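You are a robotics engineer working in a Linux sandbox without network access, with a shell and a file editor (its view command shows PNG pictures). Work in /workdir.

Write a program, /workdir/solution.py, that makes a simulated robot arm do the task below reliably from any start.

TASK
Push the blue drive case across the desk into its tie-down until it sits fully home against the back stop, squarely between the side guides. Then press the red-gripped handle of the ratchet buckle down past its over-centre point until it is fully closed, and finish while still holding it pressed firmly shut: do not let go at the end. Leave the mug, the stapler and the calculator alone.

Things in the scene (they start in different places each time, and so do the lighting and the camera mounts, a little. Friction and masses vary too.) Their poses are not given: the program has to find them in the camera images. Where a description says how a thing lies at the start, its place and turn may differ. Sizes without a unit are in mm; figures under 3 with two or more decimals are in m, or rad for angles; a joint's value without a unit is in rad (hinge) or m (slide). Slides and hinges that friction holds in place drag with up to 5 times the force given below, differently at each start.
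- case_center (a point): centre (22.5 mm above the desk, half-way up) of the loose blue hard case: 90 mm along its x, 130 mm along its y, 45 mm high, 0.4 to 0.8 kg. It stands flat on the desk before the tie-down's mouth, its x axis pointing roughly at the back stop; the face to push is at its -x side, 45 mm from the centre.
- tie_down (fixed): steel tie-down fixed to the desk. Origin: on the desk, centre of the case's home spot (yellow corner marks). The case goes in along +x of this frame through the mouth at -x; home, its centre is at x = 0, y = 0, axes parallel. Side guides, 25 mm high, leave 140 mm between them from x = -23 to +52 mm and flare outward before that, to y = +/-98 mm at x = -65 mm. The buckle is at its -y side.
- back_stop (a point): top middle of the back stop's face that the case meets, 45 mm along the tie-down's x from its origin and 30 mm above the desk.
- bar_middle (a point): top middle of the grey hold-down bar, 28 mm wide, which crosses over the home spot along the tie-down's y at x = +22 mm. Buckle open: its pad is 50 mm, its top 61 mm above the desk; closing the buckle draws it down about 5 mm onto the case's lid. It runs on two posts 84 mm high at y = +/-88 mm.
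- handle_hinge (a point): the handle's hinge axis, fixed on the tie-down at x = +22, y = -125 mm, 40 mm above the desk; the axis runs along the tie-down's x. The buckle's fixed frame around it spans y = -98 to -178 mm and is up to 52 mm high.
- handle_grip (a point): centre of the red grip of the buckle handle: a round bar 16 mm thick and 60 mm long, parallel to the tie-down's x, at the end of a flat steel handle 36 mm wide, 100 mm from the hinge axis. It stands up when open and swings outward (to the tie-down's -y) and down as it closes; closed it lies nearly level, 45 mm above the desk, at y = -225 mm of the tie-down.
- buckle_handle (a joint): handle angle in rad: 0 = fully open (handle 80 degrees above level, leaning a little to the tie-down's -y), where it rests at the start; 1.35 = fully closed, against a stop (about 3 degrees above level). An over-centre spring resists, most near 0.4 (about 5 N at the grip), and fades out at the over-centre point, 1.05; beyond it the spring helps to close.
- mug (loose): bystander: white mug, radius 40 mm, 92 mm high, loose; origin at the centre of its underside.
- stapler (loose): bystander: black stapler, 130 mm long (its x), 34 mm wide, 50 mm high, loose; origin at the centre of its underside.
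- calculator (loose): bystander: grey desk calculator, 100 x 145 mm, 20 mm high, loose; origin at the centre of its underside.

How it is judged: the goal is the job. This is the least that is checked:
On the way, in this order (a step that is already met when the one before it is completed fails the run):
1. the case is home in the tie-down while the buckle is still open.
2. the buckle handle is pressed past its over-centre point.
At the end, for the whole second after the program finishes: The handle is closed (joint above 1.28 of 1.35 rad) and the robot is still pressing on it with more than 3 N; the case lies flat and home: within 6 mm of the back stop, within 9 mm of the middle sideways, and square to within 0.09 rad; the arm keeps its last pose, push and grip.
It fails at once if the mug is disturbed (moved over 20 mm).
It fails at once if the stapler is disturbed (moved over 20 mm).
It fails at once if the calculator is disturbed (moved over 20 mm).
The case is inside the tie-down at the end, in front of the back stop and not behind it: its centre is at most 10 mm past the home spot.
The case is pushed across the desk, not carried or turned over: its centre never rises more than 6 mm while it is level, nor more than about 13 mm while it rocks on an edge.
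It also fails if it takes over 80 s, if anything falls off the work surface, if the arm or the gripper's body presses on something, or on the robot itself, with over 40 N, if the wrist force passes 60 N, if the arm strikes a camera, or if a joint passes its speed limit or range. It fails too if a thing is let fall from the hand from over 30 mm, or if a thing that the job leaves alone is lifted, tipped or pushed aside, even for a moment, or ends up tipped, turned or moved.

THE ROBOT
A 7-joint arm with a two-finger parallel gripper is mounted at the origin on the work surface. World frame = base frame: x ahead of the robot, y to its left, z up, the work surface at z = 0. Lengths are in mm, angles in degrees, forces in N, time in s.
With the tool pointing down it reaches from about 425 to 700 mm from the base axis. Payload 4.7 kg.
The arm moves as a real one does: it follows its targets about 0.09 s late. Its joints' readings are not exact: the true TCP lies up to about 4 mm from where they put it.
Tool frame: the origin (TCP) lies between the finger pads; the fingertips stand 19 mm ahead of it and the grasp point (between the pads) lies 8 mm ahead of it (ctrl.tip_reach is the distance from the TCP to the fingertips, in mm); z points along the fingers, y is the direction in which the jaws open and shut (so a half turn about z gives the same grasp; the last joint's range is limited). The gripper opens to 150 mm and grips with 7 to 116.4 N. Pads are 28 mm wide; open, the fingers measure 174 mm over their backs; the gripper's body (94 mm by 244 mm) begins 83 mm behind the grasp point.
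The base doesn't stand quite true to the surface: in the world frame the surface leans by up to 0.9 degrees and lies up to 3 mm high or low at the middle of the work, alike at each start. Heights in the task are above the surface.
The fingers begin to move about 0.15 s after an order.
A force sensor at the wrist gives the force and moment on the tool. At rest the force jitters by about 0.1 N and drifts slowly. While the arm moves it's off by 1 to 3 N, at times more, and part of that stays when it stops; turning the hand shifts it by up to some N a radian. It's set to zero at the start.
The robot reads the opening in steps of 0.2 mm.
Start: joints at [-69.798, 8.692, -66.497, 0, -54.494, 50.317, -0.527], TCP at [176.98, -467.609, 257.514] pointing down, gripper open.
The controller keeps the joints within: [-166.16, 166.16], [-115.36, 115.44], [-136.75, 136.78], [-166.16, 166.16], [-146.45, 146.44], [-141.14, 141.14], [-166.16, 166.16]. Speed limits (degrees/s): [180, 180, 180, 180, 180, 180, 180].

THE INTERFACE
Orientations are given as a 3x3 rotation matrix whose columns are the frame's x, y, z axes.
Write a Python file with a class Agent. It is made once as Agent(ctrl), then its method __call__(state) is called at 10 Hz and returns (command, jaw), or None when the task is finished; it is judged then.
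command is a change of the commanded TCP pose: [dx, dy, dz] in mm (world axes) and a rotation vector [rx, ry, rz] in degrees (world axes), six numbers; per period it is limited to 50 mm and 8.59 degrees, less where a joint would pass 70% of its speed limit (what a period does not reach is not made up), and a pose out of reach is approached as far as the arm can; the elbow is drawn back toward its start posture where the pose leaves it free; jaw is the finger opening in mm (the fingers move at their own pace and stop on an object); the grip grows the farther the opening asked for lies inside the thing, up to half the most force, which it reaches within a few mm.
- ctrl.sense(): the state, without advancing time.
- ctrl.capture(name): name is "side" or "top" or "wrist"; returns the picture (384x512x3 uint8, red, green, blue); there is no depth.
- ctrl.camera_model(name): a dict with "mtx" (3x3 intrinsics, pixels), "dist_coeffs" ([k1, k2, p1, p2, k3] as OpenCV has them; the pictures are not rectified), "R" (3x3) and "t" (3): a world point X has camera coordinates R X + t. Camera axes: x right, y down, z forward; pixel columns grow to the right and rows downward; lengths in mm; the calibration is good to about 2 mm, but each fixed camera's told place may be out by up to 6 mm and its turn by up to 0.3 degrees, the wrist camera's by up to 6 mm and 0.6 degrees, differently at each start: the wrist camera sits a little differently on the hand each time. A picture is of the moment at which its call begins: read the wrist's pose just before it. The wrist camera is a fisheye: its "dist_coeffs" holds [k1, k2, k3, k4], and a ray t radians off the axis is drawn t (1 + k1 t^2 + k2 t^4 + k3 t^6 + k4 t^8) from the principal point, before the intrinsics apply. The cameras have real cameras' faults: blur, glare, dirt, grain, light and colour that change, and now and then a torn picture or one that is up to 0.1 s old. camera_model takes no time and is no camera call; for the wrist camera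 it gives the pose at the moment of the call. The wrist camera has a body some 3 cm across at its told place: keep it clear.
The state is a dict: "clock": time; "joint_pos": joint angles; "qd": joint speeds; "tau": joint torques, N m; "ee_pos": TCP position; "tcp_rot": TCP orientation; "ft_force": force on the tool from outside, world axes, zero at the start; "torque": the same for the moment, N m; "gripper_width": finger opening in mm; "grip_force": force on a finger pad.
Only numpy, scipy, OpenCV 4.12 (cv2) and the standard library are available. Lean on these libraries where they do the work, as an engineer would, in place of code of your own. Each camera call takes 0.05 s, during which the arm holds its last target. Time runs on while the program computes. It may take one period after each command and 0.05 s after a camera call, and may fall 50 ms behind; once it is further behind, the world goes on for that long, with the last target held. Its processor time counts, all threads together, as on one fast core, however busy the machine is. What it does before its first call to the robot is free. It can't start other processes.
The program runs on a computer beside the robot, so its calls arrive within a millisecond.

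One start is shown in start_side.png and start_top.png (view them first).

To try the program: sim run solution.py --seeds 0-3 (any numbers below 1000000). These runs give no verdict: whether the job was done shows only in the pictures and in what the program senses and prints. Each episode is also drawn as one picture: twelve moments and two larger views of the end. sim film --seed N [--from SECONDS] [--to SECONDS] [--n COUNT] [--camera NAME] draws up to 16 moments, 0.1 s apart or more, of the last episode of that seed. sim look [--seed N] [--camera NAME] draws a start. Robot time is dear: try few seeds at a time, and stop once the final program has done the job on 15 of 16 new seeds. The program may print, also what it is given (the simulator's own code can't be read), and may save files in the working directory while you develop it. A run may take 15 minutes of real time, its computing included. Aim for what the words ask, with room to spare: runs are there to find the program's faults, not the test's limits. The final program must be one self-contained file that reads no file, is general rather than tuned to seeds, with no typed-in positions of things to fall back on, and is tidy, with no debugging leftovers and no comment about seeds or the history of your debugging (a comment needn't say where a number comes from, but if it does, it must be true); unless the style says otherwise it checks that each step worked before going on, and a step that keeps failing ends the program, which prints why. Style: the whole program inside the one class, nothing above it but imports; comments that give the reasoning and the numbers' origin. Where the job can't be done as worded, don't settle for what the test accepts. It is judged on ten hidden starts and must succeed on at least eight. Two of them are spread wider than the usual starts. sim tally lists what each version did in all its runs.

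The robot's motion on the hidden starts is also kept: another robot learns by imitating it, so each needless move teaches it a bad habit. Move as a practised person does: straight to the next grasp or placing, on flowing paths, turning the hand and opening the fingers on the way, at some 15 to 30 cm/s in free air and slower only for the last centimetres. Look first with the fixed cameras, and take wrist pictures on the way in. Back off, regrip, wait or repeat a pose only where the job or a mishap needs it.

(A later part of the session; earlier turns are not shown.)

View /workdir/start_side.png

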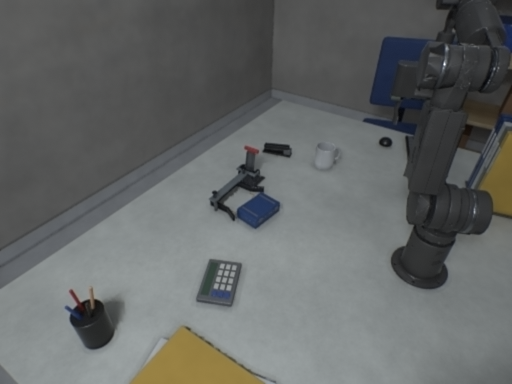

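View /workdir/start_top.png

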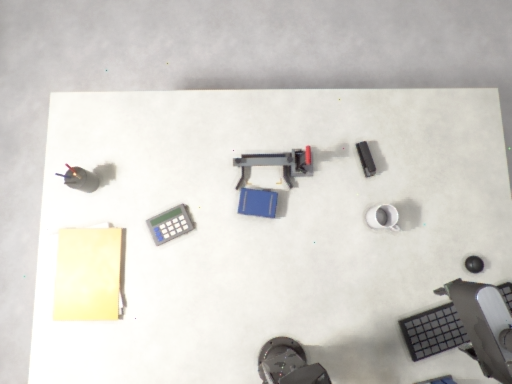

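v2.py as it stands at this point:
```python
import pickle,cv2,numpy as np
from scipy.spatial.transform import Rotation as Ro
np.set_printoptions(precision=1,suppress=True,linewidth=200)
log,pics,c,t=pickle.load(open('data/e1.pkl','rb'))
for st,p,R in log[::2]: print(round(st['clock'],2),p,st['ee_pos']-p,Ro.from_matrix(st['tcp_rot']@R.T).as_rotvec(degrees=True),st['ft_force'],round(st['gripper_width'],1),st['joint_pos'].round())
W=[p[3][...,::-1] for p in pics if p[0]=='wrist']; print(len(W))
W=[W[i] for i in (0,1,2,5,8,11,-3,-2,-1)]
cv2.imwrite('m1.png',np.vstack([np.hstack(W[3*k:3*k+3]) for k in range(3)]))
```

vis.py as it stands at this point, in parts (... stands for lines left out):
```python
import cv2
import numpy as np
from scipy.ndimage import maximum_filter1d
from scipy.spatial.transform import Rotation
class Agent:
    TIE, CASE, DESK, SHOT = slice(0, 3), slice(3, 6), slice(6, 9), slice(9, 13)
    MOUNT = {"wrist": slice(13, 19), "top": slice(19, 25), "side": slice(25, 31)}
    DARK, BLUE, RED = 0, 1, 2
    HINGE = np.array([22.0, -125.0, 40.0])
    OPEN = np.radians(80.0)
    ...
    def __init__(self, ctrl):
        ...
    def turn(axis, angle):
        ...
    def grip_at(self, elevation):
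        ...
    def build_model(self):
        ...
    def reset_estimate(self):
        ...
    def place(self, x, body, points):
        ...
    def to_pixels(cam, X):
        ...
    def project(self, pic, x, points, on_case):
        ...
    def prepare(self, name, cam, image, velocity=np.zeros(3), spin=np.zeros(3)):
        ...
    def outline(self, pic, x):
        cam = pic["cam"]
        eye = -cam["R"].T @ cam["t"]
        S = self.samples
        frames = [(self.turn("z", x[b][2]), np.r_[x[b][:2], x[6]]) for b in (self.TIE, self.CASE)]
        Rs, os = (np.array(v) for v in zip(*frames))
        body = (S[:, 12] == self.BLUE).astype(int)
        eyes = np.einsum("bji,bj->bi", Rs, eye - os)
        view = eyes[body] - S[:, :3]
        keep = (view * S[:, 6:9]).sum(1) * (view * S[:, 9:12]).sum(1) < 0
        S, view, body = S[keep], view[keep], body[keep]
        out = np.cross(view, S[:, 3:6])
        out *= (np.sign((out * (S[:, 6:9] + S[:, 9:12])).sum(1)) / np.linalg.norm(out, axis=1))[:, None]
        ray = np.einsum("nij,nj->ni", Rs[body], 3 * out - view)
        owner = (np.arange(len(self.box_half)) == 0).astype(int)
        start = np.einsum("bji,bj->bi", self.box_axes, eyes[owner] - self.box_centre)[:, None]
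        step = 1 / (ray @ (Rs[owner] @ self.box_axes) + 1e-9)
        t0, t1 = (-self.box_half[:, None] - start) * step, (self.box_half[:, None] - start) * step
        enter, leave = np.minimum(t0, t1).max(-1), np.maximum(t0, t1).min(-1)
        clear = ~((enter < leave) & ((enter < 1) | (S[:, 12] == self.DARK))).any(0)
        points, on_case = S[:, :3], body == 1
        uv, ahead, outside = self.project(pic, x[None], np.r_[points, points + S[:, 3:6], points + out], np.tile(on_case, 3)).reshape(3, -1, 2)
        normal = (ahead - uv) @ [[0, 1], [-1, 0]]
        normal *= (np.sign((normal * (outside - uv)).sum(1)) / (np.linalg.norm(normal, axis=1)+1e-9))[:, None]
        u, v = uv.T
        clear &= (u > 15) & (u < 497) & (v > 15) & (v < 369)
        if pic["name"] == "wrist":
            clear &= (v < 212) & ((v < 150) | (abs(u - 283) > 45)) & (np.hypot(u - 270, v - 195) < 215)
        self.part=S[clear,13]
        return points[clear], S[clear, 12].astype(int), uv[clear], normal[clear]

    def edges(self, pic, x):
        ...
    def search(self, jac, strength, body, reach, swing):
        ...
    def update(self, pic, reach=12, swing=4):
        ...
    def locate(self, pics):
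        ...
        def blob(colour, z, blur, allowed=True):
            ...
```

```bash
cd /workdir; cat > k.py <<'E'
import pickle,numpy as np
np.set_printoptions(precision=1,suppress=True)
log=pickle.load(open('data/e1.pkl','rb'))[0]
A=[];b=[]
for st,_,_ in log[:112]:
    q=np.radians(st['joint_pos']); p=st['ee_pos']
    a=np.cumsum([q[1],-q[2],-q[4],q[5]]); r=p[0]*np.cos(q[0])+p[1]*np.sin(q[0])
    A+=[np.r_[np.sin(a),np.cos(a[1]),1,0],np.r_[np.cos(a),-np.sin(a[1]),0,1]]; b+=[r,p[2]]
x,res,_,sv=np.linalg.lstsq(np.array(A),np.array(b),rcond=None); print(x,res,sv)
E
python3 k.py
cat > solution.py <<'E'
import cv2
import numpy as np
from scipy.interpolate import BPoly
from scipy.ndimage import maximum_filter1d
from scipy.spatial.transform import Rotation


class Agent:
    """Push the drive case home into its tie-down, then press the buckle shut and hold it.

    Seeing: box models of the case and the tie-down are fitted to the edges in the pictures. One
    Kalman filter holds both poses together with the errors of the desk and the three cameras.
    Moving: the job is a generator that yields one command per period. Two spread fingers push the
    case and steer it; a case that would catch on a guide's tip is first nudged sideways. The shut
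    fingertips then follow the grip round its hinge and press it on its stop.

    Lengths are in mm, angles in rad, forces in N. A flat pose is (x, y, yaw).
    """

    class Failed(Exception):
        """A step kept failing; the message says why."""

    PERIOD = 0.1
    TRIES = 3

    # From the task's description.
    CASE_HALF = np.array([45.0, 65.0])
    FLARE_X, FLARE_Y = (-65.0, -23.0), (98.0, 70.0)
    HINGE = np.array([22.0, -125.0, 40.0])
    HANDLE, GRIP_RADIUS = 100.0, 8.0
    OPEN = np.radians(80.0)         # the handle's elevation above level
    SHUT = OPEN - 1.35
    FINGER_HALF = np.array([14.0, 12.0])    # half the pad's width; a finger's thickness, (174 - 150) / 2

    # Pushing. Fingers 84 apart bear well out on the 130 face, so that the case turns with the
    # hand, yet stay on the face with the hand 10 off centre. With the tips 18 above the desk the
    # gripper's body, 94 higher, clears the posts (84) and the mug (92).
    PUSH_JAW, TIP_HEIGHT = 84.0, 18.0
    MAX_SLANT = np.radians(28.0)    # push direction off the face's normal: holds with friction of 0.53
    MAX_BEND = np.radians(0.4)      # turn of the hand per mm pushed
    BLOCKED = 11.0                  # more than sliding takes: 0.8 kg at a friction of 1 is 8 N
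    HOLD = 14.0                     # firm: well over the 3 N asked for, well under the 40 N limit
    DOWN = np.diag([-1.0, 1.0, -1.0])   # tool down, jaws along y, wrist camera on the +x side

    # The filter's state: two flat poses; the desk's height and slopes; errors of a single picture
    # (shift and age); each camera's shift and turn.
    TIE, CASE, DESK, SHOT = slice(0, 3), slice(3, 6), slice(6, 9), slice(9, 13)
    MOUNT = {"wrist": slice(13, 19), "top": slice(19, 25), "side": slice(25, 31)}
    DARK, BLUE, RED = 0, 1, 2       # colour channels in which a part stands out from the desk

    def __init__(self, ctrl):
        self.ctrl = ctrl
        cv2.setNumThreads(1)
        self.build_model()
        self.jaw, self.speed = 150.0, 0.0
        self.wrist = None
        self.job = self.run()

    def __call__(self, state):
        self.state = state
        self.wrist_before, self.wrist = self.wrist, (state["clock"], self.ctrl.camera_model("wrist"))
        try:
            return next(self.job, None)
        except self.Failed as reason:
            print("Stopped:", reason)
            return None

    # ------------------------------------------------------------------ the job

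    def run(self):
        self.locate()
        # Commands are changes, so the commanded pose is counted on from the arm's stated start.
        self.pos = np.array([176.98, -467.609, 257.514])
        self.rot = self.turn("z", np.radians(-69.798 + 0.527)) @ self.DOWN
        for _ in range(self.TRIES):
            if self.needs_nudge():
                yield from self.nudge()
            else:
                yield from self.go_behind_case()
            if (yield from self.push_home()):
                break
            yield from self.back_off()
        else:
            raise self.Failed("the case would not go home")
        for attempt in range(self.TRIES):
            yield from self.go_to_handle(from_case=attempt == 0)
            if (yield from self.press_handle()):
                print("The case is home and the buckle is held shut.")
                return
        raise self.Failed("the handle would not close")

    def needs_nudge(self):
        """Play the steered push through: would a front corner come within 4 of a flare?"""
        pose = self.case_in_tie()
        if pose[0] > -95.0:         # the case's sides are between the guides, out of the fingers' reach
            return False
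        while pose[0] < -80.0:
            for side in (1, -1):
                x, y, _ = self.compose(pose, [*(self.CASE_HALF * (1, side)), 0.0])
                if x > self.FLARE_X[0] - 4 and side * y > np.interp(x, self.FLARE_X, self.FLARE_Y) - 4:
                    return True
            pose = pose + self.steer(pose[1], pose[2], 2.0)
        return False

    def steer(self, offset, heading, step):
        """Change of the case's flat pose over one step: toward the centre line, and square."""
        aim = np.clip(-np.arctan(offset / 20.0), heading - self.MAX_SLANT, heading + self.MAX_SLANT)
        bend = np.clip(-heading, -self.MAX_BEND * step, self.MAX_BEND * step)
        return np.array([step * np.cos(aim), step * np.sin(aim), bend])

    def come_down(self, x, y, outward):
        """Arc over the things on the desk and come down at (x, y) of the case's frame, the last
        bit heading against `outward`. Wrist pictures on the way refine the goal."""
        start = self.pos

        def route():
            goal = self.by_case(x, y)
            out = self.turn("z", self.x[self.CASE][2]) @ [*outward, 0.0]
            above = goal + 12 * out + [0, 0, np.clip(0.45 * np.linalg.norm(goal - start), 90, 220)]
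            return [start + [0, 0, max(0.0, 130 - start[2])], above, above, goal + 22 * out, goal], self.facing_case()

        yield from self.glide(route, end_speed=45.0, turn=(0.0, 0.75), look=lambda left: 25 < left < 230)

    def go_behind_case(self):
        self.jaw = self.PUSH_JAW
        yield from self.come_down(-self.CASE_HALF[0] - self.FINGER_HALF[0] - 7, 0.0, (-1, 0))

    def nudge(self):
        """Push the case onto the centre line with the shut fingers, then round its rear corner."""
        side = np.sign(self.case_in_tie()[1])
        touch = self.CASE_HALF + self.FINGER_HALF
        self.jaw = 0.0
        yield from self.come_down(0.0, side * (touch[1] + 7), (0, side))
        self.start_pushing()
        along = -side * self.turn("z", self.x[self.CASE][2])[:, 1]
        for count in range(40):
            self.follow_case(1, touch[1], look=count % 2 == 1)
            case = self.relative(self.x[self.TIE], self.case_ahead(1, touch[1]))
            left = side * (case[1] + 20.0 * np.sin(case[2]))    # a point a little ahead of its centre
            if left < 2.0 or -self.force() @ along > self.BLOCKED:
                break
            self.speed = min(self.speed + 25.0, 90.0, 30.0 + 3.0 * left)
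            yield self.command(self.pos + along * self.speed * self.PERIOD, self.rot)
        self.x[self.CASE] = self.case_ahead(1, touch[1])
        self.speed = 0.0

        def route():
            if self.relative(self.x[self.CASE], self.flat(self.pos, self.rot))[0] < -touch[0] + 4:
                self.jaw = self.PUSH_JAW        # past the corner, there is room to spread the fingers
            corners = [(-5, 108), (-95, 125), (-100, 55), (-88, 0), (-touch[0] - 7, 0)]
            return [self.by_case(x, side * y) for x, y in corners], self.facing_case()

        yield from self.glide(route, end_speed=45.0, top_speed=200.0, look=lambda left: 25 < left < 120)

    def push_home(self):
        """Steer the case in until it stops; true if that is at the back stop, centred and square."""
        touch = self.CASE_HALF[0] + self.FINGER_HALF[0]
        self.start_pushing()
        for count in range(90):
            tie = self.x[self.TIE].copy()
            hand = self.relative(tie, self.flat(self.pos, self.rot))
            left = -touch - hand[0]
            self.follow_case(0, touch, look=count % 2 == 1 and left > 12)
            force = self.turn("z", tie[2]).T @ self.force()
            if -force[0] > self.BLOCKED or left < -12:
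                break
            # The last 4 at a creep, as the arm runs on for a tenth of a second or two after contact.
            self.speed = min(self.speed + 20.0, 90.0, 16.0 + 3.5 * max(left - 4, 0))
            case = self.relative(tie, self.case_ahead(0, touch))
            move = self.steer(case[1], hand[2], self.speed * self.PERIOD)
            move[1] += 0.2 * (force[1] - np.clip(force[1], -5, 5))      # give way to a guide
            # The hand swings about the case's centre.
            pivot = np.r_[case[:2], hand[2]]
            hand = self.compose(tie, self.compose(pivot + move, self.relative(pivot, hand)))
            height = self.by_case(-touch, 0.0)[2]
            yield self.command(np.r_[hand[:2], height], self.turn("z", hand[2]) @ self.DOWN)
        self.speed = 0.0
        self.look_with_wrist()
        case = self.case_in_tie()
        hand = self.relative(self.x[self.TIE], self.sensed())
        home = -force[0] > self.BLOCKED and abs(hand[0] + touch) < 7 and case[0] > -5 and abs(case[2]) < 0.06
        if not home:
            print(f"The case stopped at x {case[0]:.0f}, y {case[1]:.0f}, turned {case[2]:.2f}, with {-force[0]:.0f} N.")
        return home

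    def back_off(self):
        """Lift clear of a case that stopped short, and look at it afresh."""
        start, rot = self.pos, self.rot
        back = 25 * rot[:, 0]
        yield from self.glide(lambda: ([start + back, start + back + [0, 0, 50]], rot), end_speed=20.0)
        self.doubt_case(10.0)
        if not any(self.look_with_wrist(reach=24, swing=10) for _ in range(self.TRIES)):
            raise self.Failed("the case was lost from sight")

    def on_grip(self, elevation):
        """Hand pose with the fingertips on the grip, for a given elevation of the handle.

        The tips are thin but 28 wide, so the hand is turned to lay that width across the round grip.
        It leans by 0.6 of the elevation: the tips stay within 32 degrees of square to the grip's path
        and end up pressing straight down. This way round, the turn swings the gripper's body away
        from the open handle."""
        lean = self.turn("x", -0.6 * elevation)
        tcp = self.grip_at(elevation) + (self.GRIP_RADIUS + self.ctrl.tip_reach) * lean[:, 2]
        rot = self.turn("z", self.x[self.TIE][2]) @ lean @ self.turn("z", -np.pi / 2) @ self.DOWN
        return self.in_world(self.TIE, tcp), rot

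    def go_to_handle(self, from_case):
        """Swing over the bar and its posts to just behind the open grip, heading along its arc."""
        start = self.pos
        # Draw back before rising, or the fingers would drag the case up with them.
        leave = [start + 28 * self.rot[:, 0], start + 20 * self.rot[:, 0] + [0, 0, 110]] if from_case else [
            start + [0, 0, 200], self.in_world(self.TIE, [22, -120, 260])]

        def route():
            if self.pos[2] > start[2] + 10:
                self.jaw = 0.0
            goal, rot = self.on_grip(self.OPEN + 0.14)
            lead = goal + self.turn("z", self.x[self.TIE][2]) @ [0, 45, 10]
            return [*leave, lead, goal], rot

        yield from self.glide(route, end_speed=60.0, turn=(0.2, 1.0))

    def press_handle(self):
        """Follow the grip down its arc, then press it on its stop; true if it is held there."""
        elevation, end = self.OPEN + 0.14, self.SHUT + 0.06
        self.tare = self.state["ft_force"].copy()
        while elevation > end:
            if np.linalg.norm(self.force()) > 25.0:
                print("The handle jammed on its way down.")
                return False
            self.speed = min(self.speed + 20.0, 120.0, 15.0 + 4.0 * self.HANDLE * (elevation - end))
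            elevation = max(end, elevation - self.speed * self.PERIOD / self.HANDLE)
            yield self.command(*self.on_grip(elevation))
        # Past over-centre the handle no longer resists, and the hand has done turning.
        self.speed, steady = 0.0, 0
        shut = self.on_grip(self.SHUT)[0][2]
        for _ in range(50):
            force, above = self.force()[2], self.state["ee_pos"][2] - shut
            steady = steady + 1 if abs(force - self.HOLD) < 4 else 0
            if steady >= 3 and abs(above) < 6:
                return True
            if steady >= 3 or above < -10:
                break
            step = 1.3 if force < 5 else np.clip(0.04 * (self.HOLD - force), -1.0, 1.0)
            yield self.command(self.pos - [0, 0, step], self.rot)
        print(f"The fingers ended {above:.0f} mm above the shut grip, with {force:.0f} N.")
        return False

    # ------------------------------------------------------------------ moving

    def command(self, pos, rot):
        change = np.r_[pos - self.pos, Rotation.from_matrix(rot @ self.rot.T).as_rotvec(degrees=True)]
        self.pos, self.rot = pos, rot
        return change, self.jaw

    def glide(self, route, end_speed, top_speed=290.0, turn=(0.0, 1.0), look=None):
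        """Follow a Bezier curve through free air. route() gives its further control points and the
        final orientation, afresh each period. The hand turns during the share `turn` of the way;
        look(distance left) says where wrist pictures are wanted."""
        start, start_rot, done, count = self.pos, self.rot, 0.0, 0
        while done < 1.0:
            points, rot = route()
            curve = BPoly(np.array([start, *points])[:, None], [0, 1])(np.linspace(0, 1, 120))
            steps = np.linalg.norm(np.diff(curve, axis=0), axis=1)
            share = np.clip((np.r_[0, steps.cumsum()] / steps.sum() - turn[0]) / (turn[1] - turn[0]), 0, 1)
            spin = np.outer(share ** 2 * (3 - 2 * share), Rotation.from_matrix(rot @ start_rot.T).as_rotvec())
            # A radian counts as 200 of the way, which keeps a period's turn under the 8.59 degree limit.
            way = np.r_[0, np.hypot(steps, 200 * np.linalg.norm(np.diff(spin, axis=0), axis=1)).cumsum()]
            left = (1 - done) * way[-1]
            self.speed = min(self.speed + 65.0, top_speed, np.sqrt(end_speed ** 2 + 700 * max(left - 8, 0)))
            done = min(1.0, done + self.speed * self.PERIOD / way[-1])
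            pose = np.array([np.interp(done * way[-1], way, column) for column in np.c_[curve, spin].T])
            count += 1
            if look and look(left) and count % 2 == 0:
                self.look_with_wrist()
            if np.linalg.norm(self.state["ft_force"]) > 35.0 and count > 4:
                raise self.Failed("the hand met something in what should be free air")
            yield self.command(pose[:3], Rotation.from_rotvec(pose[3:]).as_matrix() @ start_rot)

    def force(self):
        return self.state["ft_force"] - self.tare

    def start_pushing(self):
        self.tare = self.state["ft_force"].copy()
        self.hand_before = self.sensed()

    def carried(self, before, after, axis, touch):
        """The case's pose once the hand has moved: it goes along from the point at which the fingers
        come within `touch` of its centre along its `axis`."""
        case = self.x[self.CASE]
        gaps = [abs(self.relative(case, hand)[axis]) - touch for hand in (before, after)]
        free = np.clip(gaps[0] / max(gaps[0] - gaps[1], 1e-6), 0, 1)
        return self.compose(after, self.relative(before + free * (after - before), case))

    def follow_case(self, axis, touch, look):
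        hand = self.sensed()
        self.x[self.CASE] = self.carried(self.hand_before, hand, axis, touch)
        self.hand_before = hand
        self.doubt_case(2.0)
        if look:
            self.look_with_wrist()

    def case_ahead(self, axis, touch):
        """Where the case will be when the arm has caught up with its target."""
        return self.carried(self.sensed(), self.flat(self.pos, self.rot), axis, touch)

    # ------------------------------------------------------------------ geometry

    @staticmethod
    def turn(axis, angle):
        return Rotation.from_euler(axis, angle).as_matrix()

    @staticmethod
    def flat(pos, rot):
        """Flat pose of a hand that points down, its x axis being the way it pushes."""
        return np.array([pos[0], pos[1], np.arctan2(-rot[1, 0], -rot[0, 0])])

    def sensed(self):
        return self.flat(self.state["ee_pos"], self.state["tcp_rot"])

    def compose(self, frame, pose):
        return frame + self.turn("z", frame[2]) @ pose

    def relative(self, frame, pose):
        return self.turn("z", frame[2]).T @ (pose - frame)

    def case_in_tie(self):
        return self.relative(self.x[self.TIE], self.x[self.CASE])

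    def in_world(self, body, point):
        return self.place(self.x[None], body, np.array([point], float))[0, 0]

    def by_case(self, x, y):
        """The TCP's place for pushing, at (x, y) of the case's frame."""
        return self.in_world(self.CASE, [x, y, self.TIP_HEIGHT + self.ctrl.tip_reach])

    def facing_case(self):
        return self.turn("z", self.x[self.CASE][2]) @ self.DOWN

    def grip_at(self, elevation):
        return self.HINGE + self.HANDLE * np.array([0.0, -np.cos(elevation), np.sin(elevation)])

    # ------------------------------------------------------------------ seeing

    def build_model(self):
        """Boxes (centre, size, axes, colour) and points along their edges. Sizes that the task does
        not give were read off wrist pictures. Boxes without a colour only hide others."""
        square = np.eye(3)
        lean, grip = self.turn("x", np.pi / 2 - self.OPEN), self.grip_at(self.OPEN)
        parts = [((0, 0, 22.5), (90, 130, 45), square, self.BLUE),              # case
                 (grip, (60, 14, 14), lean, self.RED),                          # grip, squared off
                 ((22, 2, 58), (28, 204, 6), square, self.DARK),                # bar
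                 ((50, 0, 15), (10, 152, 30), square, self.DARK),               # back stop
                 ((22, -138, 2), (88, 80, 4), square, self.DARK),               # buckle's base
                 ((22, 0, 53), (26, 124, 6), square, None),                     # bar's pad
                 ((22, -126, 33), (76, 56, 58), square, None),                  # buckle's works
                 ((grip + self.HINGE) / 2 - 6 * lean[:, 2], (36, 6, 88), lean, None)]   # handle
        for side in (1, -1):
            flare = self.turn("z", -side * np.arctan2(28, 42))
            parts += [((14.5, side * 73, 12.5), (75, 6, 25), square, self.DARK),    # guide
                      ((-44, side * 84, 12.5) + side * 3 * flare[:, 1], (50.5, 6, 25), flare, self.DARK),
                      ((22, side * 88, 42), (10, 10, 84), square, None),            # post
                      ((22, side * 88, 81), (18, 18, 6), square, None)]             # its cap
        self.box_centre, size, self.box_axes = (np.array([part[i] for part in parts], float) for i in range(3))
        self.box_half = size / 2
        self.box_on_case = np.array([part[3] == self.BLUE for part in parts], int)
        rows = []
        for box, (centre, _, axes, colour) in enumerate(parts):
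            if colour is None:
                continue
            half = self.box_half[box]
            for along, a, b in ((0, 1, 2), (1, 2, 0), (2, 0, 1)):
                count = int(half[along] / 3)
                for t in 5.5 * (np.arange(count) - (count - 1) / 2):
                    for sign_a, sign_b in ((1, 1), (1, -1), (-1, 1), (-1, -1)):
                        face_a, face_b = sign_a * axes[:, a], sign_b * axes[:, b]
                        point = centre + t * axes[:, along] + half[a] * face_a + half[b] * face_b
                        rows.append((point, axes[:, along], face_a, face_b, colour, box))
        self.samples = [np.array(column) for column in zip(*rows)]

    def reset_filter(self):
        """The spreads are about half the task's bounds; a fixed camera's also covers the TCP's error."""
        deg = np.radians(1.0)
        self.x = np.zeros(31)
        self.cov = np.diag(np.r_[[30, 30, 0.2] * 2, 2.5, 0.4 * deg, 0.4 * deg, np.ones(4),
                                 [3] * 3, [0.35 * deg] * 3, ([4] * 3 + [0.2 * deg] * 3) * 2] ** 2)

    def doubt_case(self, mm):
        self.cov[self.CASE, self.CASE] += np.diag([mm, mm, mm / 80]) ** 2

    def take(self, name):
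        """A picture as maps of darkness, blueness and redness, relative to the desk's own colour."""
        cam = self.ctrl.camera_model(name)
        image = self.ctrl.capture(name)
        desk = np.median(image[100:200:4, 130:390:4].reshape(-1, 3), axis=0) + 1.0
        mix = np.array([[-1 / 3, -1 / 3, -1 / 3], [-1.5, 0, 1.5], [1.5, -1.5, 0]]) / desk
        maps = cv2.GaussianBlur(cv2.transform(image.astype(np.float32), mix), (0, 0), 0.7)
        return {"name": name, "cam": cam, "maps": maps, "drift": np.zeros(3), "spin": np.zeros(3)}

    def look_with_wrist(self, reach=12, swing=4):
        picture = self.take("wrist")
        # A picture may be 0.1 s old: note how the view changes per second of its age.
        (then, old), (now, new) = self.wrist_before, self.wrist
        turned = old["R"] @ new["R"].T
        picture["spin"] = Rotation.from_matrix(turned).as_rotvec() / (now - then)
        picture["drift"] = (old["t"] - turned @ new["t"]) / (now - then)
        return self.update(picture, reach, swing)

    def locate(self):
        """Find the case and the tie-down with the fixed cameras. One camera will do if the other
        cannot make them out at the second try either."""
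        for attempt in range(2 * self.TRIES):
            self.reset_filter()
            pictures = [self.take("top"), self.take("side")]
            self.first_guess(pictures)
            fits = sum(self.update(picture, 15, 4) for picture in pictures)
            x, y, yaw = self.case_in_tie()
            if fits >= (2 if attempt == 0 else 1) and -350 < x < -30 and abs(y) < 200 and abs(yaw) < 0.8:
                return
        raise self.Failed("the fixed cameras do not show the case before its tie-down")

    def first_guess(self, pictures):
        """Place the case and the grip by their colours, then try headings against the edges."""
        gx, gy = np.meshgrid(np.arange(280.0, 880, 4), np.arange(-452.0, 452, 4))   # the desk within reach

        def blob(colour, height, radius, allowed=True):
            # Only at a thing's own height do both cameras' plan views show it at the same place.
            plane, total = np.stack([gx, gy, np.full_like(gx, height)], -1), 0
            for picture in pictures:
                cam = picture["cam"]
                uv = self.to_pixels(cam, plane @ cam["R"].T + cam["t"]).astype(np.float32)
                plan = cv2.remap(picture["maps"], uv, None, cv2.INTER_LINEAR)[..., colour]
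                plan = cv2.GaussianBlur(plan, (0, 0), radius / 4) - cv2.blur(plan, (2 * radius + 1,) * 2)
                total = total + np.sqrt(np.maximum(plan, 0))
            peak = (total * allowed).argmax()
            return np.array([gx.flat[peak], gy.flat[peak]])

        grip = self.grip_at(self.OPEN)
        case_xy = blob(self.BLUE, 22.5, 30)
        grip_xy = blob(self.RED, grip[2], 12, np.hypot(gx - case_xy[0], gy - case_xy[1]) < 350)
        tried = [[], []]
        for yaw in np.radians(np.arange(-48, 49, 12)):
            x = self.x.copy()
            x[self.TIE] = [*(grip_xy - (self.turn("z", yaw) @ grip)[:2]), yaw]
            x[self.CASE] = [*case_xy, yaw]
            for picture in pictures:
                jac, strength, on_case = self.edges(picture, x)
                for poses, body, own in zip(tried, (self.TIE, self.CASE), (~on_case, on_case)):
                    move, score = self.search(jac[own][:, body], strength[own], 18, 6)
                    poses.append((score, x[body] + move))
        self.x[self.TIE], self.x[self.CASE] = (max(poses, key=lambda pose: pose[0])[1] for poses in tried)

    def place(self, states, body, points):
        """World positions (k, n, 3) of a body's n points, for k filter states."""
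        px, py, yaw = states[:, body].T[..., None]
        height, slope_x, slope_y = states[:, self.DESK].T[..., None]
        u, v, w = points.T
        x, y = px + np.cos(yaw) * u - np.sin(yaw) * v, py + np.sin(yaw) * u + np.cos(yaw) * v
        # The desk's height is counted at the middle of the arm's reach.
        return np.stack([x - slope_x * w, y - slope_y * w, w + height + slope_x * (x - 560) + slope_y * y], -1)

    @staticmethod
    def to_pixels(cam, points):
        """Pixels of points in camera coordinates, for arrays of any shape."""
        d, x, y, z = cam["dist_coeffs"], points[..., 0], points[..., 1], points[..., 2]
        if len(d) == 4:
            r = np.hypot(x, y) + 1e-9
            t = np.arctan2(r, z)
            xy = points[..., :2] * (t * np.polyval([*d[::-1], 1], t * t) / r)[..., None]
        else:
            x, y = x / z, y / z
            r2 = x * x + y * y
            k = np.polyval([d[4], d[1], d[0], 1], r2)
            xy = np.stack([x * k + 2 * d[2] * x * y + d[3] * (r2 + 2 * x * x),
                           y * k + 2 * d[3] * x * y + d[2] * (r2 + 2 * y * y)], -1)
        return xy * np.diag(cam["mtx"])[:2] + cam["mtx"][:2, 2]

    def project(self, picture, states, points, on_case):
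        world = np.where(on_case[:, None], self.place(states, self.CASE, points), self.place(states, self.TIE, points))
        shot, mount, cam = states[:, None, self.SHOT], states[:, None, self.MOUNT[picture["name"]]], picture["cam"]
        seen = (world + shot[..., :3]) @ cam["R"].T + cam["t"] + mount[..., :3]
        age = shot[..., 3:]
        seen = seen + np.cross(mount[..., 3:] + age * picture["spin"], seen) + age * picture["drift"]
        return self.to_pixels(cam, seen)

    def outline(self, picture, x):
        """The model's points that lie on a visible silhouette, their colours, pixels and outward normals."""
        cam = picture["cam"]
        turns = np.array([self.turn("z", x[body][2]) for body in (self.TIE, self.CASE)])
        origins = np.array([np.r_[x[body][:2], x[self.DESK][0]] for body in (self.TIE, self.CASE)])
        eyes = np.einsum("bji,bj->bi", turns, -cam["R"].T @ cam["t"] - origins)
        points, _, face_a, face_b, _, box = self.samples
        view = eyes[self.box_on_case[box]] - points
        rim = (view * face_a).sum(1) * (view * face_b).sum(1) < 0
        points, along, face_a, face_b, colour, box, view = (a[rim] for a in (*self.samples, view))
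        body = self.box_on_case[box]
        out = np.cross(view, along)
        out *= (np.sign((out * (face_a + face_b)).sum(1)) / np.linalg.norm(out, axis=1))[:, None]

        # Rays just outside and just inside each edge, against every box. No other part may be in
        # front, and a dark edge must also have bare desk behind it.
        start = np.einsum("bji,bj->bi", self.box_axes, eyes[self.box_on_case] - self.box_centre)[:, None]
        other = np.arange(len(self.box_half))[:, None] != box
        clear = np.ones(len(points), bool)
        for offset, depth in ((3.0, np.where(colour == self.DARK, np.inf, 1.0)), (-5.0, 0.99)):
            rays = np.einsum("nij,nj->ni", turns[body], offset * out - view)
            rays = rays @ (turns[self.box_on_case] @ self.box_axes) + 1e-9
            near, far = (-self.box_half[:, None] - start) / rays, (self.box_half[:, None] - start) / rays
            enter, leave = np.minimum(near, far).max(-1), np.maximum(near, far).min(-1)
            clear &= ~(other & (enter < leave) & (enter < depth)).any(0)

        trio = np.r_[points, points + along, points + out]
        uv, ahead, outside = self.project(picture, x[None], trio, np.tile(body == 1, 3)).reshape(3, -1, 2)
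        normal = (ahead - uv) @ [[0, 1], [-1, 0]]
        normal *= (np.sign((normal * (outside - uv)).sum(1)) / (np.linalg.norm(normal, axis=1) + 1e-9))[:, None]
        u, v = uv.T
        clear &= (abs(u - 256) < 241) & (abs(v - 192) < 177)
        if picture["name"] == "wrist":      # leave out the gripper's body, its bracket and the lens's dark rim
            clear &= (v < 214) & ((v < 150) | (abs(u - 283) > 45)) & (np.hypot(u - 270, v - 195) < 215)
        return points[clear], colour[clear], uv[clear], normal[clear]

    def edges(self, picture, x):
        """For each outline point: how the state moves it along its normal; how strongly its colour
        falls off at each half pixel from -24 to 24 along that normal; whether it is the case's."""
        points, colour, uv, normal = self.outline(picture, x)
        on_case = colour == self.BLUE
        if len(points) == 0:
            return np.zeros((0, len(x))), np.zeros((0, 97)), on_case
        moved = self.project(picture, x + 1e-4 * np.eye(len(x)), points, on_case)
        jac = ((moved - uv) * normal).sum(-1).T / 1e-4
        grid = (uv[:, None] + np.arange(-24.5, 24.6, 0.5)[:, None] * normal[:, None]).astype(np.float32)
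        line = cv2.remap(picture["maps"], grid, None, cv2.INTER_LINEAR)[np.arange(len(uv)), :, colour]
        fall = np.maximum(line[:, :-2] - line[:, 2:], 0)
        # Darkness is judged as a ratio, so that a guide's edge outweighs that of its shadow.
        fall = np.where((colour == self.DARK)[:, None], fall / (0.3 + abs(line[:, 1:-1])), fall)
        return jac, fall / (fall + 0.1), on_case

    @staticmethod
    def search(jac, strength, reach, swing):
        """The move of one body, within `reach` mm and `swing` degrees, that best meets the edges."""
        shifts, turns = np.arange(-reach, reach + 1, 3.0), np.radians(np.arange(-swing, swing + 1, 2.0))
        moves = np.stack(np.meshgrid(shifts, shifts, turns), -1).reshape(-1, 3)
        index = np.clip(np.rint(2 * moves @ jac.T).astype(int) + 48, 0, 96)
        score = maximum_filter1d(strength, 3, axis=1)[np.arange(len(jac)), index].sum(1) / max(len(jac), 30)
        score -= 0.001 * np.hypot(moves[:, 0], moves[:, 1])     # stay put where the edges do not decide
        return moves[score.argmax()], score.max()

    def update(self, picture, reach, swing):
        """Fold a picture into the filter, unless it fits badly (torn, glaring); true if it was used."""
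        x, cov = self.x.copy(), self.cov.copy()
        x[self.SHOT] = cov[self.SHOT] = cov[:, self.SHOT] = 0
        cov[self.SHOT, self.SHOT] = np.diag([0.7, 0.7, 0.7, 0.04]) ** 2
        jac, strength, on_case = self.edges(picture, x)
        shift = np.zeros(len(jac))
        for body, own in ((self.TIE, ~on_case), (self.CASE, on_case)):
            shift[own] = jac[own][:, body] @ self.search(jac[own][:, body], strength[own], reach, swing)[0]
        offsets, rows, prior = np.arange(-24, 24.1, 0.5), np.arange(len(jac)), np.linalg.inv(cov)
        # Match each point to the best edge in a shrinking window, and solve with robust weights.
        for window in (4.0, 3.0, 2.0, 1.5):
            best = np.clip((strength * np.exp(-0.5 * ((offsets - shift[:, None]) / window) ** 2)).argmax(1), 2, 94)
            around = best[:, None] + np.arange(-2, 3)
            found = np.average(offsets[around], axis=1, weights=strength[rows[:, None], around] ** 3 + 1e-9)
            weight = 0.5 * strength[rows, best] / (1 + (2 * (found - shift) / window) ** 2)
            info = prior + (jac.T * weight) @ jac
            change = np.linalg.solve(info, jac.T @ (weight * found))
            shift = jac @ change
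        good = (abs(found - shift) < 1.3) & (strength[rows, best] > 0.2)
        if min(good[own].sum() / max(own.sum(), 15) for own in (~on_case, on_case)) < 0.5:
            return False
        self.x, self.cov = x + change, np.linalg.inv(info)
        return True
E
cat > devtail.py <<'E'

import pickle as _pk, time as _tm, sys as _sys
_Base=Agent
class _C:
    def __init__(s,c): s.c=c; s.tip_reach=c.tip_reach; s.last=None
    def capture(s,n): s.last=s.c.capture(n); return s.last
    def camera_model(s,n): return s.c.camera_model(n)
    def sense(s): return s.c.sense()
class Agent(_Base):
    def __init__(s,c): super().__init__(_C(c)); s.log=[]; s.pics=[]
    def take(s,n):
        p=super().take(n); p['image']=s.ctrl.last; return p
    def update(s,p,*a):
        x0,c0=s.x.copy(),s.cov.copy(); ok=super().update(p,*a)
        s.pics.append(dict({k:v for k,v in p.items() if k!='maps'},ok=ok,x0=x0,c0=c0,x=s.x.copy(),st=s.state,ph=s.phase())); return ok
    def phase(s):
        g=s.job; n=[]
        if g.gi_running: return s.log[-1]['ph'] if s.log else ''
        while g is not None and hasattr(g,'gi_code'): n.append(g.gi_code.co_name); g=g.gi_yieldfrom
        return '/'.join(n[1:])
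    def __call__(s,st):
        r=super().__call__(st)
        s.log.append(dict(st=st,pos=s.pos.copy(),rot=s.rot.copy(),x=s.x.copy(),ph=s.phase(),tare=getattr(s,'tare',np.zeros(3)).copy()))
        if r is None:
            tag='%d_%d'%(round(s.pics[0]['x'][0]),round(s.pics[0]['x'][1]))
            fin=[(n,s.ctrl.camera_model(n),s.ctrl.capture(n)) for n in ('side','wrist','top')]
            _pk.dump((s.log,s.pics,fin),open('/workdir/data/r_%d_%s.pkl'%(_tm.time(),tag),'wb')); print(tag)
        return r
E
cat > fake.py <<'E'
# kinematic dry run: no cameras, ideal case model; checks path clearances
import numpy as np
from scipy.spatial.transform import Rotation as Ro
from solution import Agent
np.set_printoptions(precision=1,suppress=True,linewidth=200)
class C:
    tip_reach=19.
    def camera_model(s,n): return None
class A(Agent):
    def locate(s): s.reset_filter(); s.x[:3]=s.T; s.x[3:6]=s.compose(s.T,s.Cc)
    def look_with_wrist(s,**k): return True
def go(T,Cc,v=False):
    a=A(C()); a.T=np.array(T)*[1,1,np.pi/180]; a.Cc=np.array(Cc)*[1,1,np.pi/180]
    p=np.array([176.98,-467.6,257.5]); R=a.turn('z',np.radians(-69.27))@a.DOWN; F=np.zeros(3); mc=99; mz=999; mr=0; ph0=None; ph=[]
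    for i in range(400):
        r=a(dict(clock=i*.1,ee_pos=p,tcp_rot=R,ft_force=F))
        if r is None: break
        g=a.job; n=[]
        while g is not None: n.append(g.gi_code.co_name); g=g.gi_yieldfrom
        p,R=a.pos,a.rot; h=a.relative(a.T,a.flat(p,R)); hc=a.relative(a.x[3:6],a.flat(p,R)); F=np.zeros(3)
        if n[1]=='push_home' and h[0]>-59: F=a.turn('z',a.T[2])@[-4*(h[0]+59),0,0]
        if n[1]=='press_handle' and p[2]<72: F[2]=8*(72-p[2])
        mr=max(mr,np.linalg.norm(r[0][3:]))
        if 'come_down' in n and np.hypot(*hc[:2])>200: mz=min(mz,p[2]-19)
        if n[1]!=ph0: ph.append((n[1],i)); ph0=n[1]
        if v: print(i,n[1:],np.r_[h[:2],p[2]],np.r_[hc[:2]],round(np.linalg.norm(r[0][:3])*10),round(np.linalg.norm(r[0][3:]),1),r[1],a.case_in_tie()*[1,1,57.3])
    print(T,Cc,ph,i,'minz',round(mz),'rot',round(mr,1))
if __name__=='__main__':
    go((660,10,-12),(-117,41,8),True)
    for c in [(-120,15,0),(-120,20,0),(-120,25,0),(-130,25,0),(-121,25,-15),(-121,-25,-15),(-133,-12,-16),(-120,-40,20)]: go((570,-60,2),c)
E
python3 fake.py
```

```text
[341.6 372.2 114.9 342.9  -0.1   0.  240.9] [0.] [23.1 15.6  1.8  1.6  1.5  0.2  0. ]
0 ['nudge', 'come_down', 'glide'] [-371.  -561.5  257.5] [-335.4 -561.2] 65 0.0 0.0 [-117.   41.    8.]
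1 ['nudge', 'come_down', 'glide'] [-366.8 -549.2  257.5] [-329.5 -549.7] 130 0.2 0.0 [-117.   41.    8.]
2 ['nudge', 'come_down', 'glide'] [-360.5 -530.8  257.4] [-320.7 -532.4] 194 0.5 0.0 [-117.   41.    8.]
3 ['nudge', 'come_down', 'glide'] [-352.1 -506.5  257.4] [-309.  -509.5] 257 1.1 0.0 [-117.   41.    8.]
4 ['nudge', 'come_down', 'glide'] [-342.9 -479.8  257.2] [-296.2 -484.3] 283 1.8 0.0 [-117.   41.    8.]
5 ['nudge', 'come_down', 'glide'] [-333.8 -453.5  257. ] [-283.5 -459.5] 278 2.3 0.0 [-117.   41.    8.]
6 ['nudge', 'come_down', 'glide'] [-324.9 -427.6  256.7] [-271.1 -435.1] 274 2.7 0.0 [-117.   41.    8.]
7 ['nudge', 'come_down', 'glide'] [-316.1 -402.1  256.3] [-258.8 -411.1] 269 3.1 0.0 [-117.   41.    8.]
8 ['nudge', 'come_down', 'glide'] [-307.4 -377.   255.8] [-246.8 -387.4] 266 3.3 0.0 [-117.   41.    8.]
9 ['nudge', 'come_down', 'glide'] [-298.9 -352.2  255.2] [-234.8 -364.1] 262 3.5 0.0 [-117.   41.    8.]
10 ['nudge', 'come_down', 'glide'] [-290.4 -327.6  254.5] [-223.  -340.9] 260 3.7 0.0 [-117.   41.    8.]
11 ['nudge', 'come_down', 'glide'] [-282.  -303.3  253.7] [-211.3 -317.9] 258 3.8 0.0 [-117.   41.    8.]
12 ['nudge', 'come_down', 'glide'] [-273.7 -279.   252.7] [-199.7 -295.1] 257 3.9 0.0 [-117.   41.    8.]
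13 ['nudge', 'come_down', 'glide'] [-265.3 -254.8  251.6] [-188.  -272.3] 256 3.9 0.0 [-117.   41.    8.]
14 ['nudge', 'come_down', 'glide'] [-257.  -230.5  250.2] [-176.4 -249.4] 257 3.9 0.0 [-117.   41.    8.]
15 ['nudge', 'come_down', 'glide'] [-248.6 -206.2  248.6] [-164.8 -226.5] 258 3.8 0.0 [-117.   41.    8.]
16 ['nudge', 'come_down', 'glide'] [-240.2 -181.8  246.8] [-153.  -203.5] 259 3.7 0.0 [-117.   41.    8.]
17 ['nudge', 'come_down', 'glide'] [-231.8 -157.1  244.6] [-141.2 -180.3] 261 3.6 0.0 [-117.   41.    8.]
18 ['nudge', 'come_down', 'glide'] [-223.2 -132.3  242. ] [-129.3 -156.8] 264 3.4 0.0 [-117.   41.    8.]
19 ['nudge', 'come_down', 'glide'] [-214.6 -107.1  238.9] [-117.2 -133.1] 268 3.2 0.0 [-117.   41.    8.]
20 ['nudge', 'come_down', 'glide'] [-205.8  -81.6  235.2] [-105. -109.] 272 2.9 0.0 [-117.   41.    8.]
21 ['nudge', 'come_down', 'glide'] [-197.   -55.7  230.7] [-92.6 -84.7] 277 2.5 0.0 [-117.   41.    8.]
22 ['nudge', 'come_down', 'glide'] [-188.   -29.7  225.2] [-80.2 -60.1] 281 2.0 0.0 [-117.   41.    8.]
23 ['nudge', 'come_down', 'glide'] [-179.    -3.4  218.4] [-67.6 -35.4] 285 1.5 0.0 [-117.   41.    8.]
24 ['nudge', 'come_down', 'glide'] [-170.1   22.7  210. ] [-55.2 -10.8] 288 0.8 0.0 [-117.   41.    8.]
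25 ['nudge', 'come_down', 'glide'] [-161.4   48.1  199.3] [-43.   13.3] 290 0.1 0.0 [-117.   41.    8.]
26 ['nudge', 'come_down', 'glide'] [-153.1   72.3  185.7] [-31.4  36.1] 290 0.0 0.0 [-117.   41.    8.]
27 ['nudge', 'come_down', 'glide'] [-145.6   94.3  168.3] [-20.9  56.7] 290 0.0 0.0 [-117.   41.    8.]
28 ['nudge', 'come_down', 'glide'] [-139.3  112.4  146.6] [-12.2  73.8] 289 0.0 0.0 [-117.   41.    8.]
29 ['nudge', 'come_down', 'glide'] [-134.9  124.7  122. ] [-6.  85.4] 279 0.0 0.0 [-117.   41.    8.]
30 ['nudge', 'come_down', 'glide'] [-132.3  130.9   98.8] [-2.7 91.1] 242 0.0 0.0 [-117.   41.    8.]
31 ['nudge', 'come_down', 'glide'] [-131.   133.    78.5] [-1. 93.] 204 0.0 0.0 [-117.   41.    8.]
32 ['nudge', 'come_down', 'glide'] [-130.2  132.7   62. ] [-0.3 92.7] 165 0.0 0.0 [-117.   41.    8.]
33 ['nudge', 'come_down', 'glide'] [-129.7  131.1   49.5] [-0.1 90.9] 126 0.0 0.0 [-117.   41.    8.]
34 ['nudge', 'come_down', 'glide'] [-129.3  128.7   41.5] [-0.  88.5] 84 0.0 0.0 [-117.   41.    8.]
35 ['nudge', 'come_down', 'glide'] [-129.   126.2   37.8] [-0. 86.] 45 0.0 0.0 [-117.   41.    8.]
36 ['nudge', 'come_down', 'glide'] [-128.7  124.2   37. ] [-0. 84.] 22 0.0 0.0 [-117.   41.    8.]
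37 ['nudge'] [-127.7  117.3   37. ] [-0. 77.] 70 0.0 0.0 [-117.   41.    8.]
38 ['nudge'] [-126.5  108.3   37. ] [-0. 68.] 90 0.0 0.0 [-117.   41.    8.]
39 ['nudge'] [-125.2   99.4   37. ] [-0. 68.] 90 0.0 0.0 [-115.7   32.1    8. ]
40 ['nudge'] [-124.    90.5   37. ] [-0. 68.] 90 0.0 0.0 [-114.5   23.2    8. ]
41 ['nudge'] [-122.8   82.5   37. ] [-0.  68.9] 81 0.0 0.0 [-113.2   14.3    8. ]
42 ['nudge'] [-122.    76.8   37. ] [-0.  71.3] 57 0.0 0.0 [-112.1    6.2    8. ]
43 ['nudge'] [-121.5   72.9   37. ] [-0. 73.] 40 0.0 0.0 [-111.3    0.6    8. ]
44 ['nudge', 'glide'] [-124.6   78.5   37. ] [-2.3 83. ] 65 0.0 0.0 [-110.8   -3.4    8. ]
45 ['nudge', 'glide'] [-135.1   86.    37. ] [-11.6  91.9] 129 0.0 0.0 [-110.8   -3.4    8. ]
46 ['nudge', 'glide'] [-154.1   89.8   37. ] [-29.9  98.3] 194 0.0 0.0 [-110.8   -3.4    8. ]
47 ['nudge', 'glide'] [-173.5   85.8   37. ] [-49.7  97. ] 199 0.0 0.0 [-110.8   -3.4    8. ]
48 ['nudge', 'glide'] [-189.6   74.1   37. ] [-67.3  87.7] 198 0.0 0.0 [-110.8   -3.4    8. ]
49 ['nudge', 'glide'] [-199.5   56.9   37. ] [-79.4  72.1] 199 0.0 84.0 [-110.8   -3.4    8. ]
50 ['nudge', 'glide'] [-202.8   37.3   37. ] [-85.5  53.1] 199 0.0 84.0 [-110.8   -3.4    8. ]
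51 ['nudge', 'glide'] [-200.6   17.5   37. ] [-86.1  33.2] 199 0.0 84.0 [-110.8   -3.4    8. ]
52 ['nudge', 'glide'] [-195.2    2.5   37. ] [-82.8  17.6] 160 0.0 84.0 [-110.8   -3.4    8. ]
53 ['nudge', 'glide'] [-188.3   -7.4   37. ] [-77.4   6.9] 120 0.0 84.0 [-110.8   -3.4    8. ]
54 ['nudge', 'glide'] [-182.   -11.8   37. ] [-71.7   1.6] 77 0.0 84.0 [-110.8   -3.4    8. ]
55 ['nudge', 'glide'] [-177.6  -12.7   37. ] [-67.5   0.1] 45 0.0 84.0 [-110.8   -3.4    8. ]
56 ['nudge', 'glide'] [-176.1  -12.6   37. ] [-66.  -0.] 15 0.0 84.0 [-110.8   -3.4    8. ]
57 ['push_home'] [-170.1   -8.5   37. ] [-59.4   3.2] 73 2.6 84.0 [-110.8   -3.4    8. ]
58 ['push_home'] [-161.9   -3.6   37. ] [-50.6   6.9] 96 3.4 84.0 [-110.8   -3.4    8. ]
59 ['push_home'] [-152.9   -0.6   37. ] [-49.8   5.6] 94 2.0 84.0 [-102.8   -2.     4.8]
60 ['push_home'] [-144.    -0.1   37. ] [-50.    3.4] 90 0.0 84.0 [-93.8  -1.1   2.8]
61 ['push_home'] [-135.     0.2   37. ] [-50.    3.2] 90 0.0 84.0 [-84.9  -0.6   2.8]
62 ['push_home'] [-126.     0.3   37. ] [-50.    3.1] 90 0.0 84.0 [-75.9  -0.3   2.8]
63 ['push_home'] [-117.     0.4   37. ] [-50.   3.] 90 0.0 84.0 [-66.9  -0.2   2.8]
64 ['push_home'] [-108.     0.5   37. ] [-50.   3.] 90 0.0 84.0 [-57.9  -0.1   2.8]
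65 ['push_home'] [-99.    0.5  37. ] [-50.   3.] 90 0.0 84.0 [-48.9  -0.1   2.8]
66 ['push_home'] [-90.    0.5  37. ] [-50.    2.9] 90 0.0 84.0 [-39.9  -0.    2.8]
67 ['push_home'] [-81.    0.5  37. ] [-50.    2.9] 90 0.0 84.0 [-30.9  -0.    2.8]
68 ['push_home'] [-73.1   0.5  37. ] [-51.1   3. ] 79 0.0 84.0 [-21.9  -0.    2.8]
69 ['push_home'] [-67.9   0.5  37. ] [-53.9   3.1] 51 0.0 84.0 [-14.   -0.    2.8]
70 ['push_home'] [-64.6   0.5  37. ] [-55.7   3.2] 33 0.0 84.0 [-8.9 -0.   2.8]
71 ['push_home'] [-62.5   0.5  37. ] [-56.8   3.3] 22 0.0 84.0 [-5.5 -0.   2.8]
72 ['push_home'] [-60.9   0.5  37. ] [-57.4   3.3] 16 0.0 84.0 [-3.4 -0.   2.8]
73 ['push_home'] [-59.3   0.5  37. ] [-57.4   3.3] 16 0.0 84.0 [-1.8 -0.   2.8]
74 ['push_home'] [-57.7   0.5  37. ] [-57.4   3.3] 16 0.0 84.0 [-0.2 -0.   2.8]
75 ['push_home'] [-56.1   0.5  37. ] [-57.4   3.3] 16 0.0 84.0 [ 1.4 -0.   2.8]
76 ['go_to_handle', 'glide'] [-62.    0.5  39.3] [-64.9   3.6] 64 0.0 84.0 [ 3.  -0.   2.8]
77 ['go_to_handle', 'glide'] [-67.7  -0.4  50.7] [-70.7   3. ] 128 0.0 84.0 [ 3.  -0.   2.8]
78 ['go_to_handle', 'glide'] [-67.7  -3.5  69.8] [-70.8  -0. ] 194 0.0 0.0 [ 3.  -0.   2.8]
79 ['go_to_handle', 'glide'] [-61.8  -9.2  90.8] [-65.2  -6.1] 225 3.0 0.0 [ 3.  -0.   2.8]
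80 ['go_to_handle', 'glide'] [-55.3 -14.5 104.2] [-59.  -11.7] 159 6.9 0.0 [ 3.  -0.   2.8]
81 ['go_to_handle', 'glide'] [-49.3 -19.3 113.8] [-53.2 -16.8] 123 7.5 0.0 [ 3.  -0.   2.8]
82 ['go_to_handle', 'glide'] [-43.5 -24.  121.4] [-47.6 -21.7] 107 7.7 0.0 [ 3.  -0.   2.8]
83 ['go_to_handle', 'glide'] [-37.7 -28.7 127.9] [-42.1 -26.7] 98 7.8 0.0 [ 3.  -0.   2.8]
84 ['go_to_handle', 'glide'] [-32.  -33.5 133.5] [-36.6 -31.7] 94 7.9 0.0 [ 3.  -0.   2.8]
85 ['go_to_handle', 'glide'] [-26.2 -38.4 138.5] [-31.1 -37. ] 91 7.9 0.0 [ 3.  -0.   2.8]
86 ['go_to_handle', 'glide'] [-20.3 -43.7 143. ] [-25.4 -42.5] 91 7.9 0.0 [ 3.  -0.   2.8]
87 ['go_to_handle', 'glide'] [-14.2 -49.4 146.9] [-19.7 -48.5] 92 7.9 0.0 [ 3.  -0.   2.8]
88 ['go_to_handle', 'glide'] [ -8.  -55.6 150.5] [-13.7 -55. ] 96 7.8 0.0 [ 3.  -0.   2.8]
89 ['go_to_handle', 'glide'] [ -1.3 -62.7 153.6] [ -7.4 -62.4] 102 7.8 0.0 [ 3.  -0.   2.8]
90 ['go_to_handle', 'glide'] [  4.8 -70.  155.9] [ -1.6 -70. ] 98 6.7 0.0 [ 3.  -0.   2.8]
91 ['go_to_handle', 'glide'] [ 10.4 -77.5 157.5] [  3.6 -77.8] 95 5.5 0.0 [ 3.  -0.   2.8]
92 ['go_to_handle', 'glide'] [ 15.3 -85.3 158.2] [  8.1 -85.8] 92 4.3 0.0 [ 3.  -0.   2.8]
93 ['go_to_handle', 'glide'] [ 19.1 -93.4 158.2] [ 11.6 -94. ] 89 3.0 0.0 [ 3.  -0.   2.8]
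94 ['go_to_handle', 'glide'] [  21.4 -100.9  157.4] [  13.4 -101.7] 79 1.5 0.0 [ 3.  -0.   2.8]
95 ['go_to_handle', 'glide'] [  22.  -106.6  156.3] [  13.8 -107.4] 58 0.4 0.0 [ 3.  -0.   2.8]
96 ['go_to_handle', 'glide'] [  22.  -106.9  156.3] [  13.8 -107.7] 3 0.0 0.0 [ 3.  -0.   2.8]
97 ['press_handle'] [  22.  -115.7  156.7] [  13.3 -116.5] 88 2.8 0.0 [ 3.  -0.   2.8]
98 ['press_handle'] [  22.  -126.7  156.3] [  12.8 -127.4] 109 3.4 0.0 [ 3.  -0.   2.8]
99 ['press_handle'] [  22.  -139.6  154.4] [  12.2 -140.3] 131 4.1 0.0 [ 3.  -0.   2.8]
100 ['press_handle'] [  22.  -152.1  151. ] [  11.6 -152.9] 130 4.1 0.0 [ 3.  -0.   2.8]
101 ['press_handle'] [  22.  -164.1  146.3] [  11.  -164.9] 129 4.1 0.0 [ 3.  -0.   2.8]
102 ['press_handle'] [  22.  -175.5  140.2] [  10.5 -176.2] 128 4.1 0.0 [ 3.  -0.   2.8]
103 ['press_handle'] [  22.  -185.9  132.9] [  10.  -186.6] 127 4.1 0.0 [ 3.  -0.   2.8]
104 ['press_handle'] [  22.  -195.4  124.5] [   9.5 -196.1] 127 4.1 0.0 [ 3.  -0.   2.8]
105 ['press_handle'] [  22.  -203.7  115.1] [   9.1 -204.4] 126 4.1 0.0 [ 3.  -0.   2.8]
106 ['press_handle'] [  22.  -210.9  104.8] [   8.8 -211.6] 125 4.1 0.0 [ 3.  -0.   2.8]
107 ['press_handle'] [  22.  -216.8   93.9] [   8.5 -217.4] 124 4.1 0.0 [ 3.  -0.   2.8]
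108 ['press_handle'] [  22. -220.   86.] [   8.3 -220.7] 85 2.9 0.0 [ 3.  -0.   2.8]
109 ['press_handle'] [  22.  -221.7   81.2] [   8.2 -222.3] 51 1.7 0.0 [ 3.  -0.   2.8]
110 ['press_handle'] [  22.  -222.5   78.3] [   8.2 -223.2] 31 1.0 0.0 [ 3.  -0.   2.8]
111 ['press_handle'] [  22.  -222.7   77.6] [   8.2 -223.4] 7 0.3 0.0 [ 3.  -0.   2.8]
112 ['press_handle'] [  22.  -222.7   76.3] [   8.2 -223.4] 13 0.0 0.0 [ 3.  -0.   2.8]
113 ['press_handle'] [  22.  -222.7   75. ] [   8.2 -223.4] 13 0.0 0.0 [ 3.  -0.   2.8]
114 ['press_handle'] [  22.  -222.7   73.7] [   8.2 -223.4] 13 0.0 0.0 [ 3.  -0.   2.8]
115 ['press_handle'] [  22.  -222.7   72.4] [   8.2 -223.4] 13 0.0 0.0 [ 3.  -0.   2.8]
116 ['press_handle'] [  22.  -222.7   71.1] [   8.2 -223.4] 13 0.0 0.0 [ 3.  -0.   2.8]
117 ['press_handle'] [  22.  -222.7   70.8] [   8.2 -223.4] 3 0.0 0.0 [ 3.  -0.   2.8]
118 ['press_handle'] [  22.  -222.7   70.6] [   8.2 -223.4] 2 0.0 0.0 [ 3.  -0.   2.8]
119 ['press_handle'] [  22.  -222.7   70.5] [   8.2 -223.4] 1 0.0 0.0 [ 3.  -0.   2.8]
120 ['press_handle'] [  22.  -222.7   70.4] [   8.2 -223.4] 1 0.0 0.0 [ 3.  -0.   2.8]
The case is home and the buckle is held shut.
(660, 10, -12) (-117, 41, 8) [('nudge', 0), ('push_home', 57), ('go_to_handle', 76), ('press_handle', 97)] 121 minz 223 rot 7.9
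The case is home and the buckle is held shut.
(570, -60, 2) (-120, 15, 0) [('go_behind_case', 0), ('push_home', 29), ('go_to_handle', 50), ('press_handle', 70)] 94 minz 221 rot 7.9
The case is home and the buckle is held shut.
(570, -60, 2) (-120, 20, 0) [('go_behind_case', 0), ('push_home', 29), ('go_to_handle', 50), ('press_handle', 70)] 94 minz 221 rot 7.9
The case is home and the buckle is held shut.
(570, -60, 2) (-120, 25, 0) [('go_behind_case', 0), ('push_home', 29), ('go_to_handle', 50), ('press_handle', 70)] 94 minz 222 rot 7.9
The case is home and the buckle is held shut.
(570, -60, 2) (-130, 25, 0) [('go_behind_case', 0), ('push_home', 29), ('go_to_handle', 51), ('press_handle', 71)] 95 minz 221 rot 7.9
The case is home and the buckle is held shut.
(570, -60, 2) (-121, 25, -15) [('go_behind_case', 0), ('push_home', 29), ('go_to_handle', 50), ('press_handle', 71)] 95 minz 220 rot 7.9
The case is home and the buckle is held shut.
(570, -60, 2) (-121, -25, -15) [('nudge', 0), ('push_home', 43), ('go_to_handle', 63), ('press_handle', 84)] 108 minz 208 rot 7.9
The case is home and the buckle is held shut.
(570, -60, 2) (-133, -12, -16) [('go_behind_case', 0), ('push_home', 27), ('go_to_handle', 49), ('press_handle', 70)] 94 minz 225 rot 7.9
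The case is home and the buckle is held shut.
(570, -60, 2) (-120, -40, 20) [('go_behind_case', 0), ('push_home', 28), ('go_to_handle', 50), ('press_handle', 71)] 95 minz 211 rot 7.9
```

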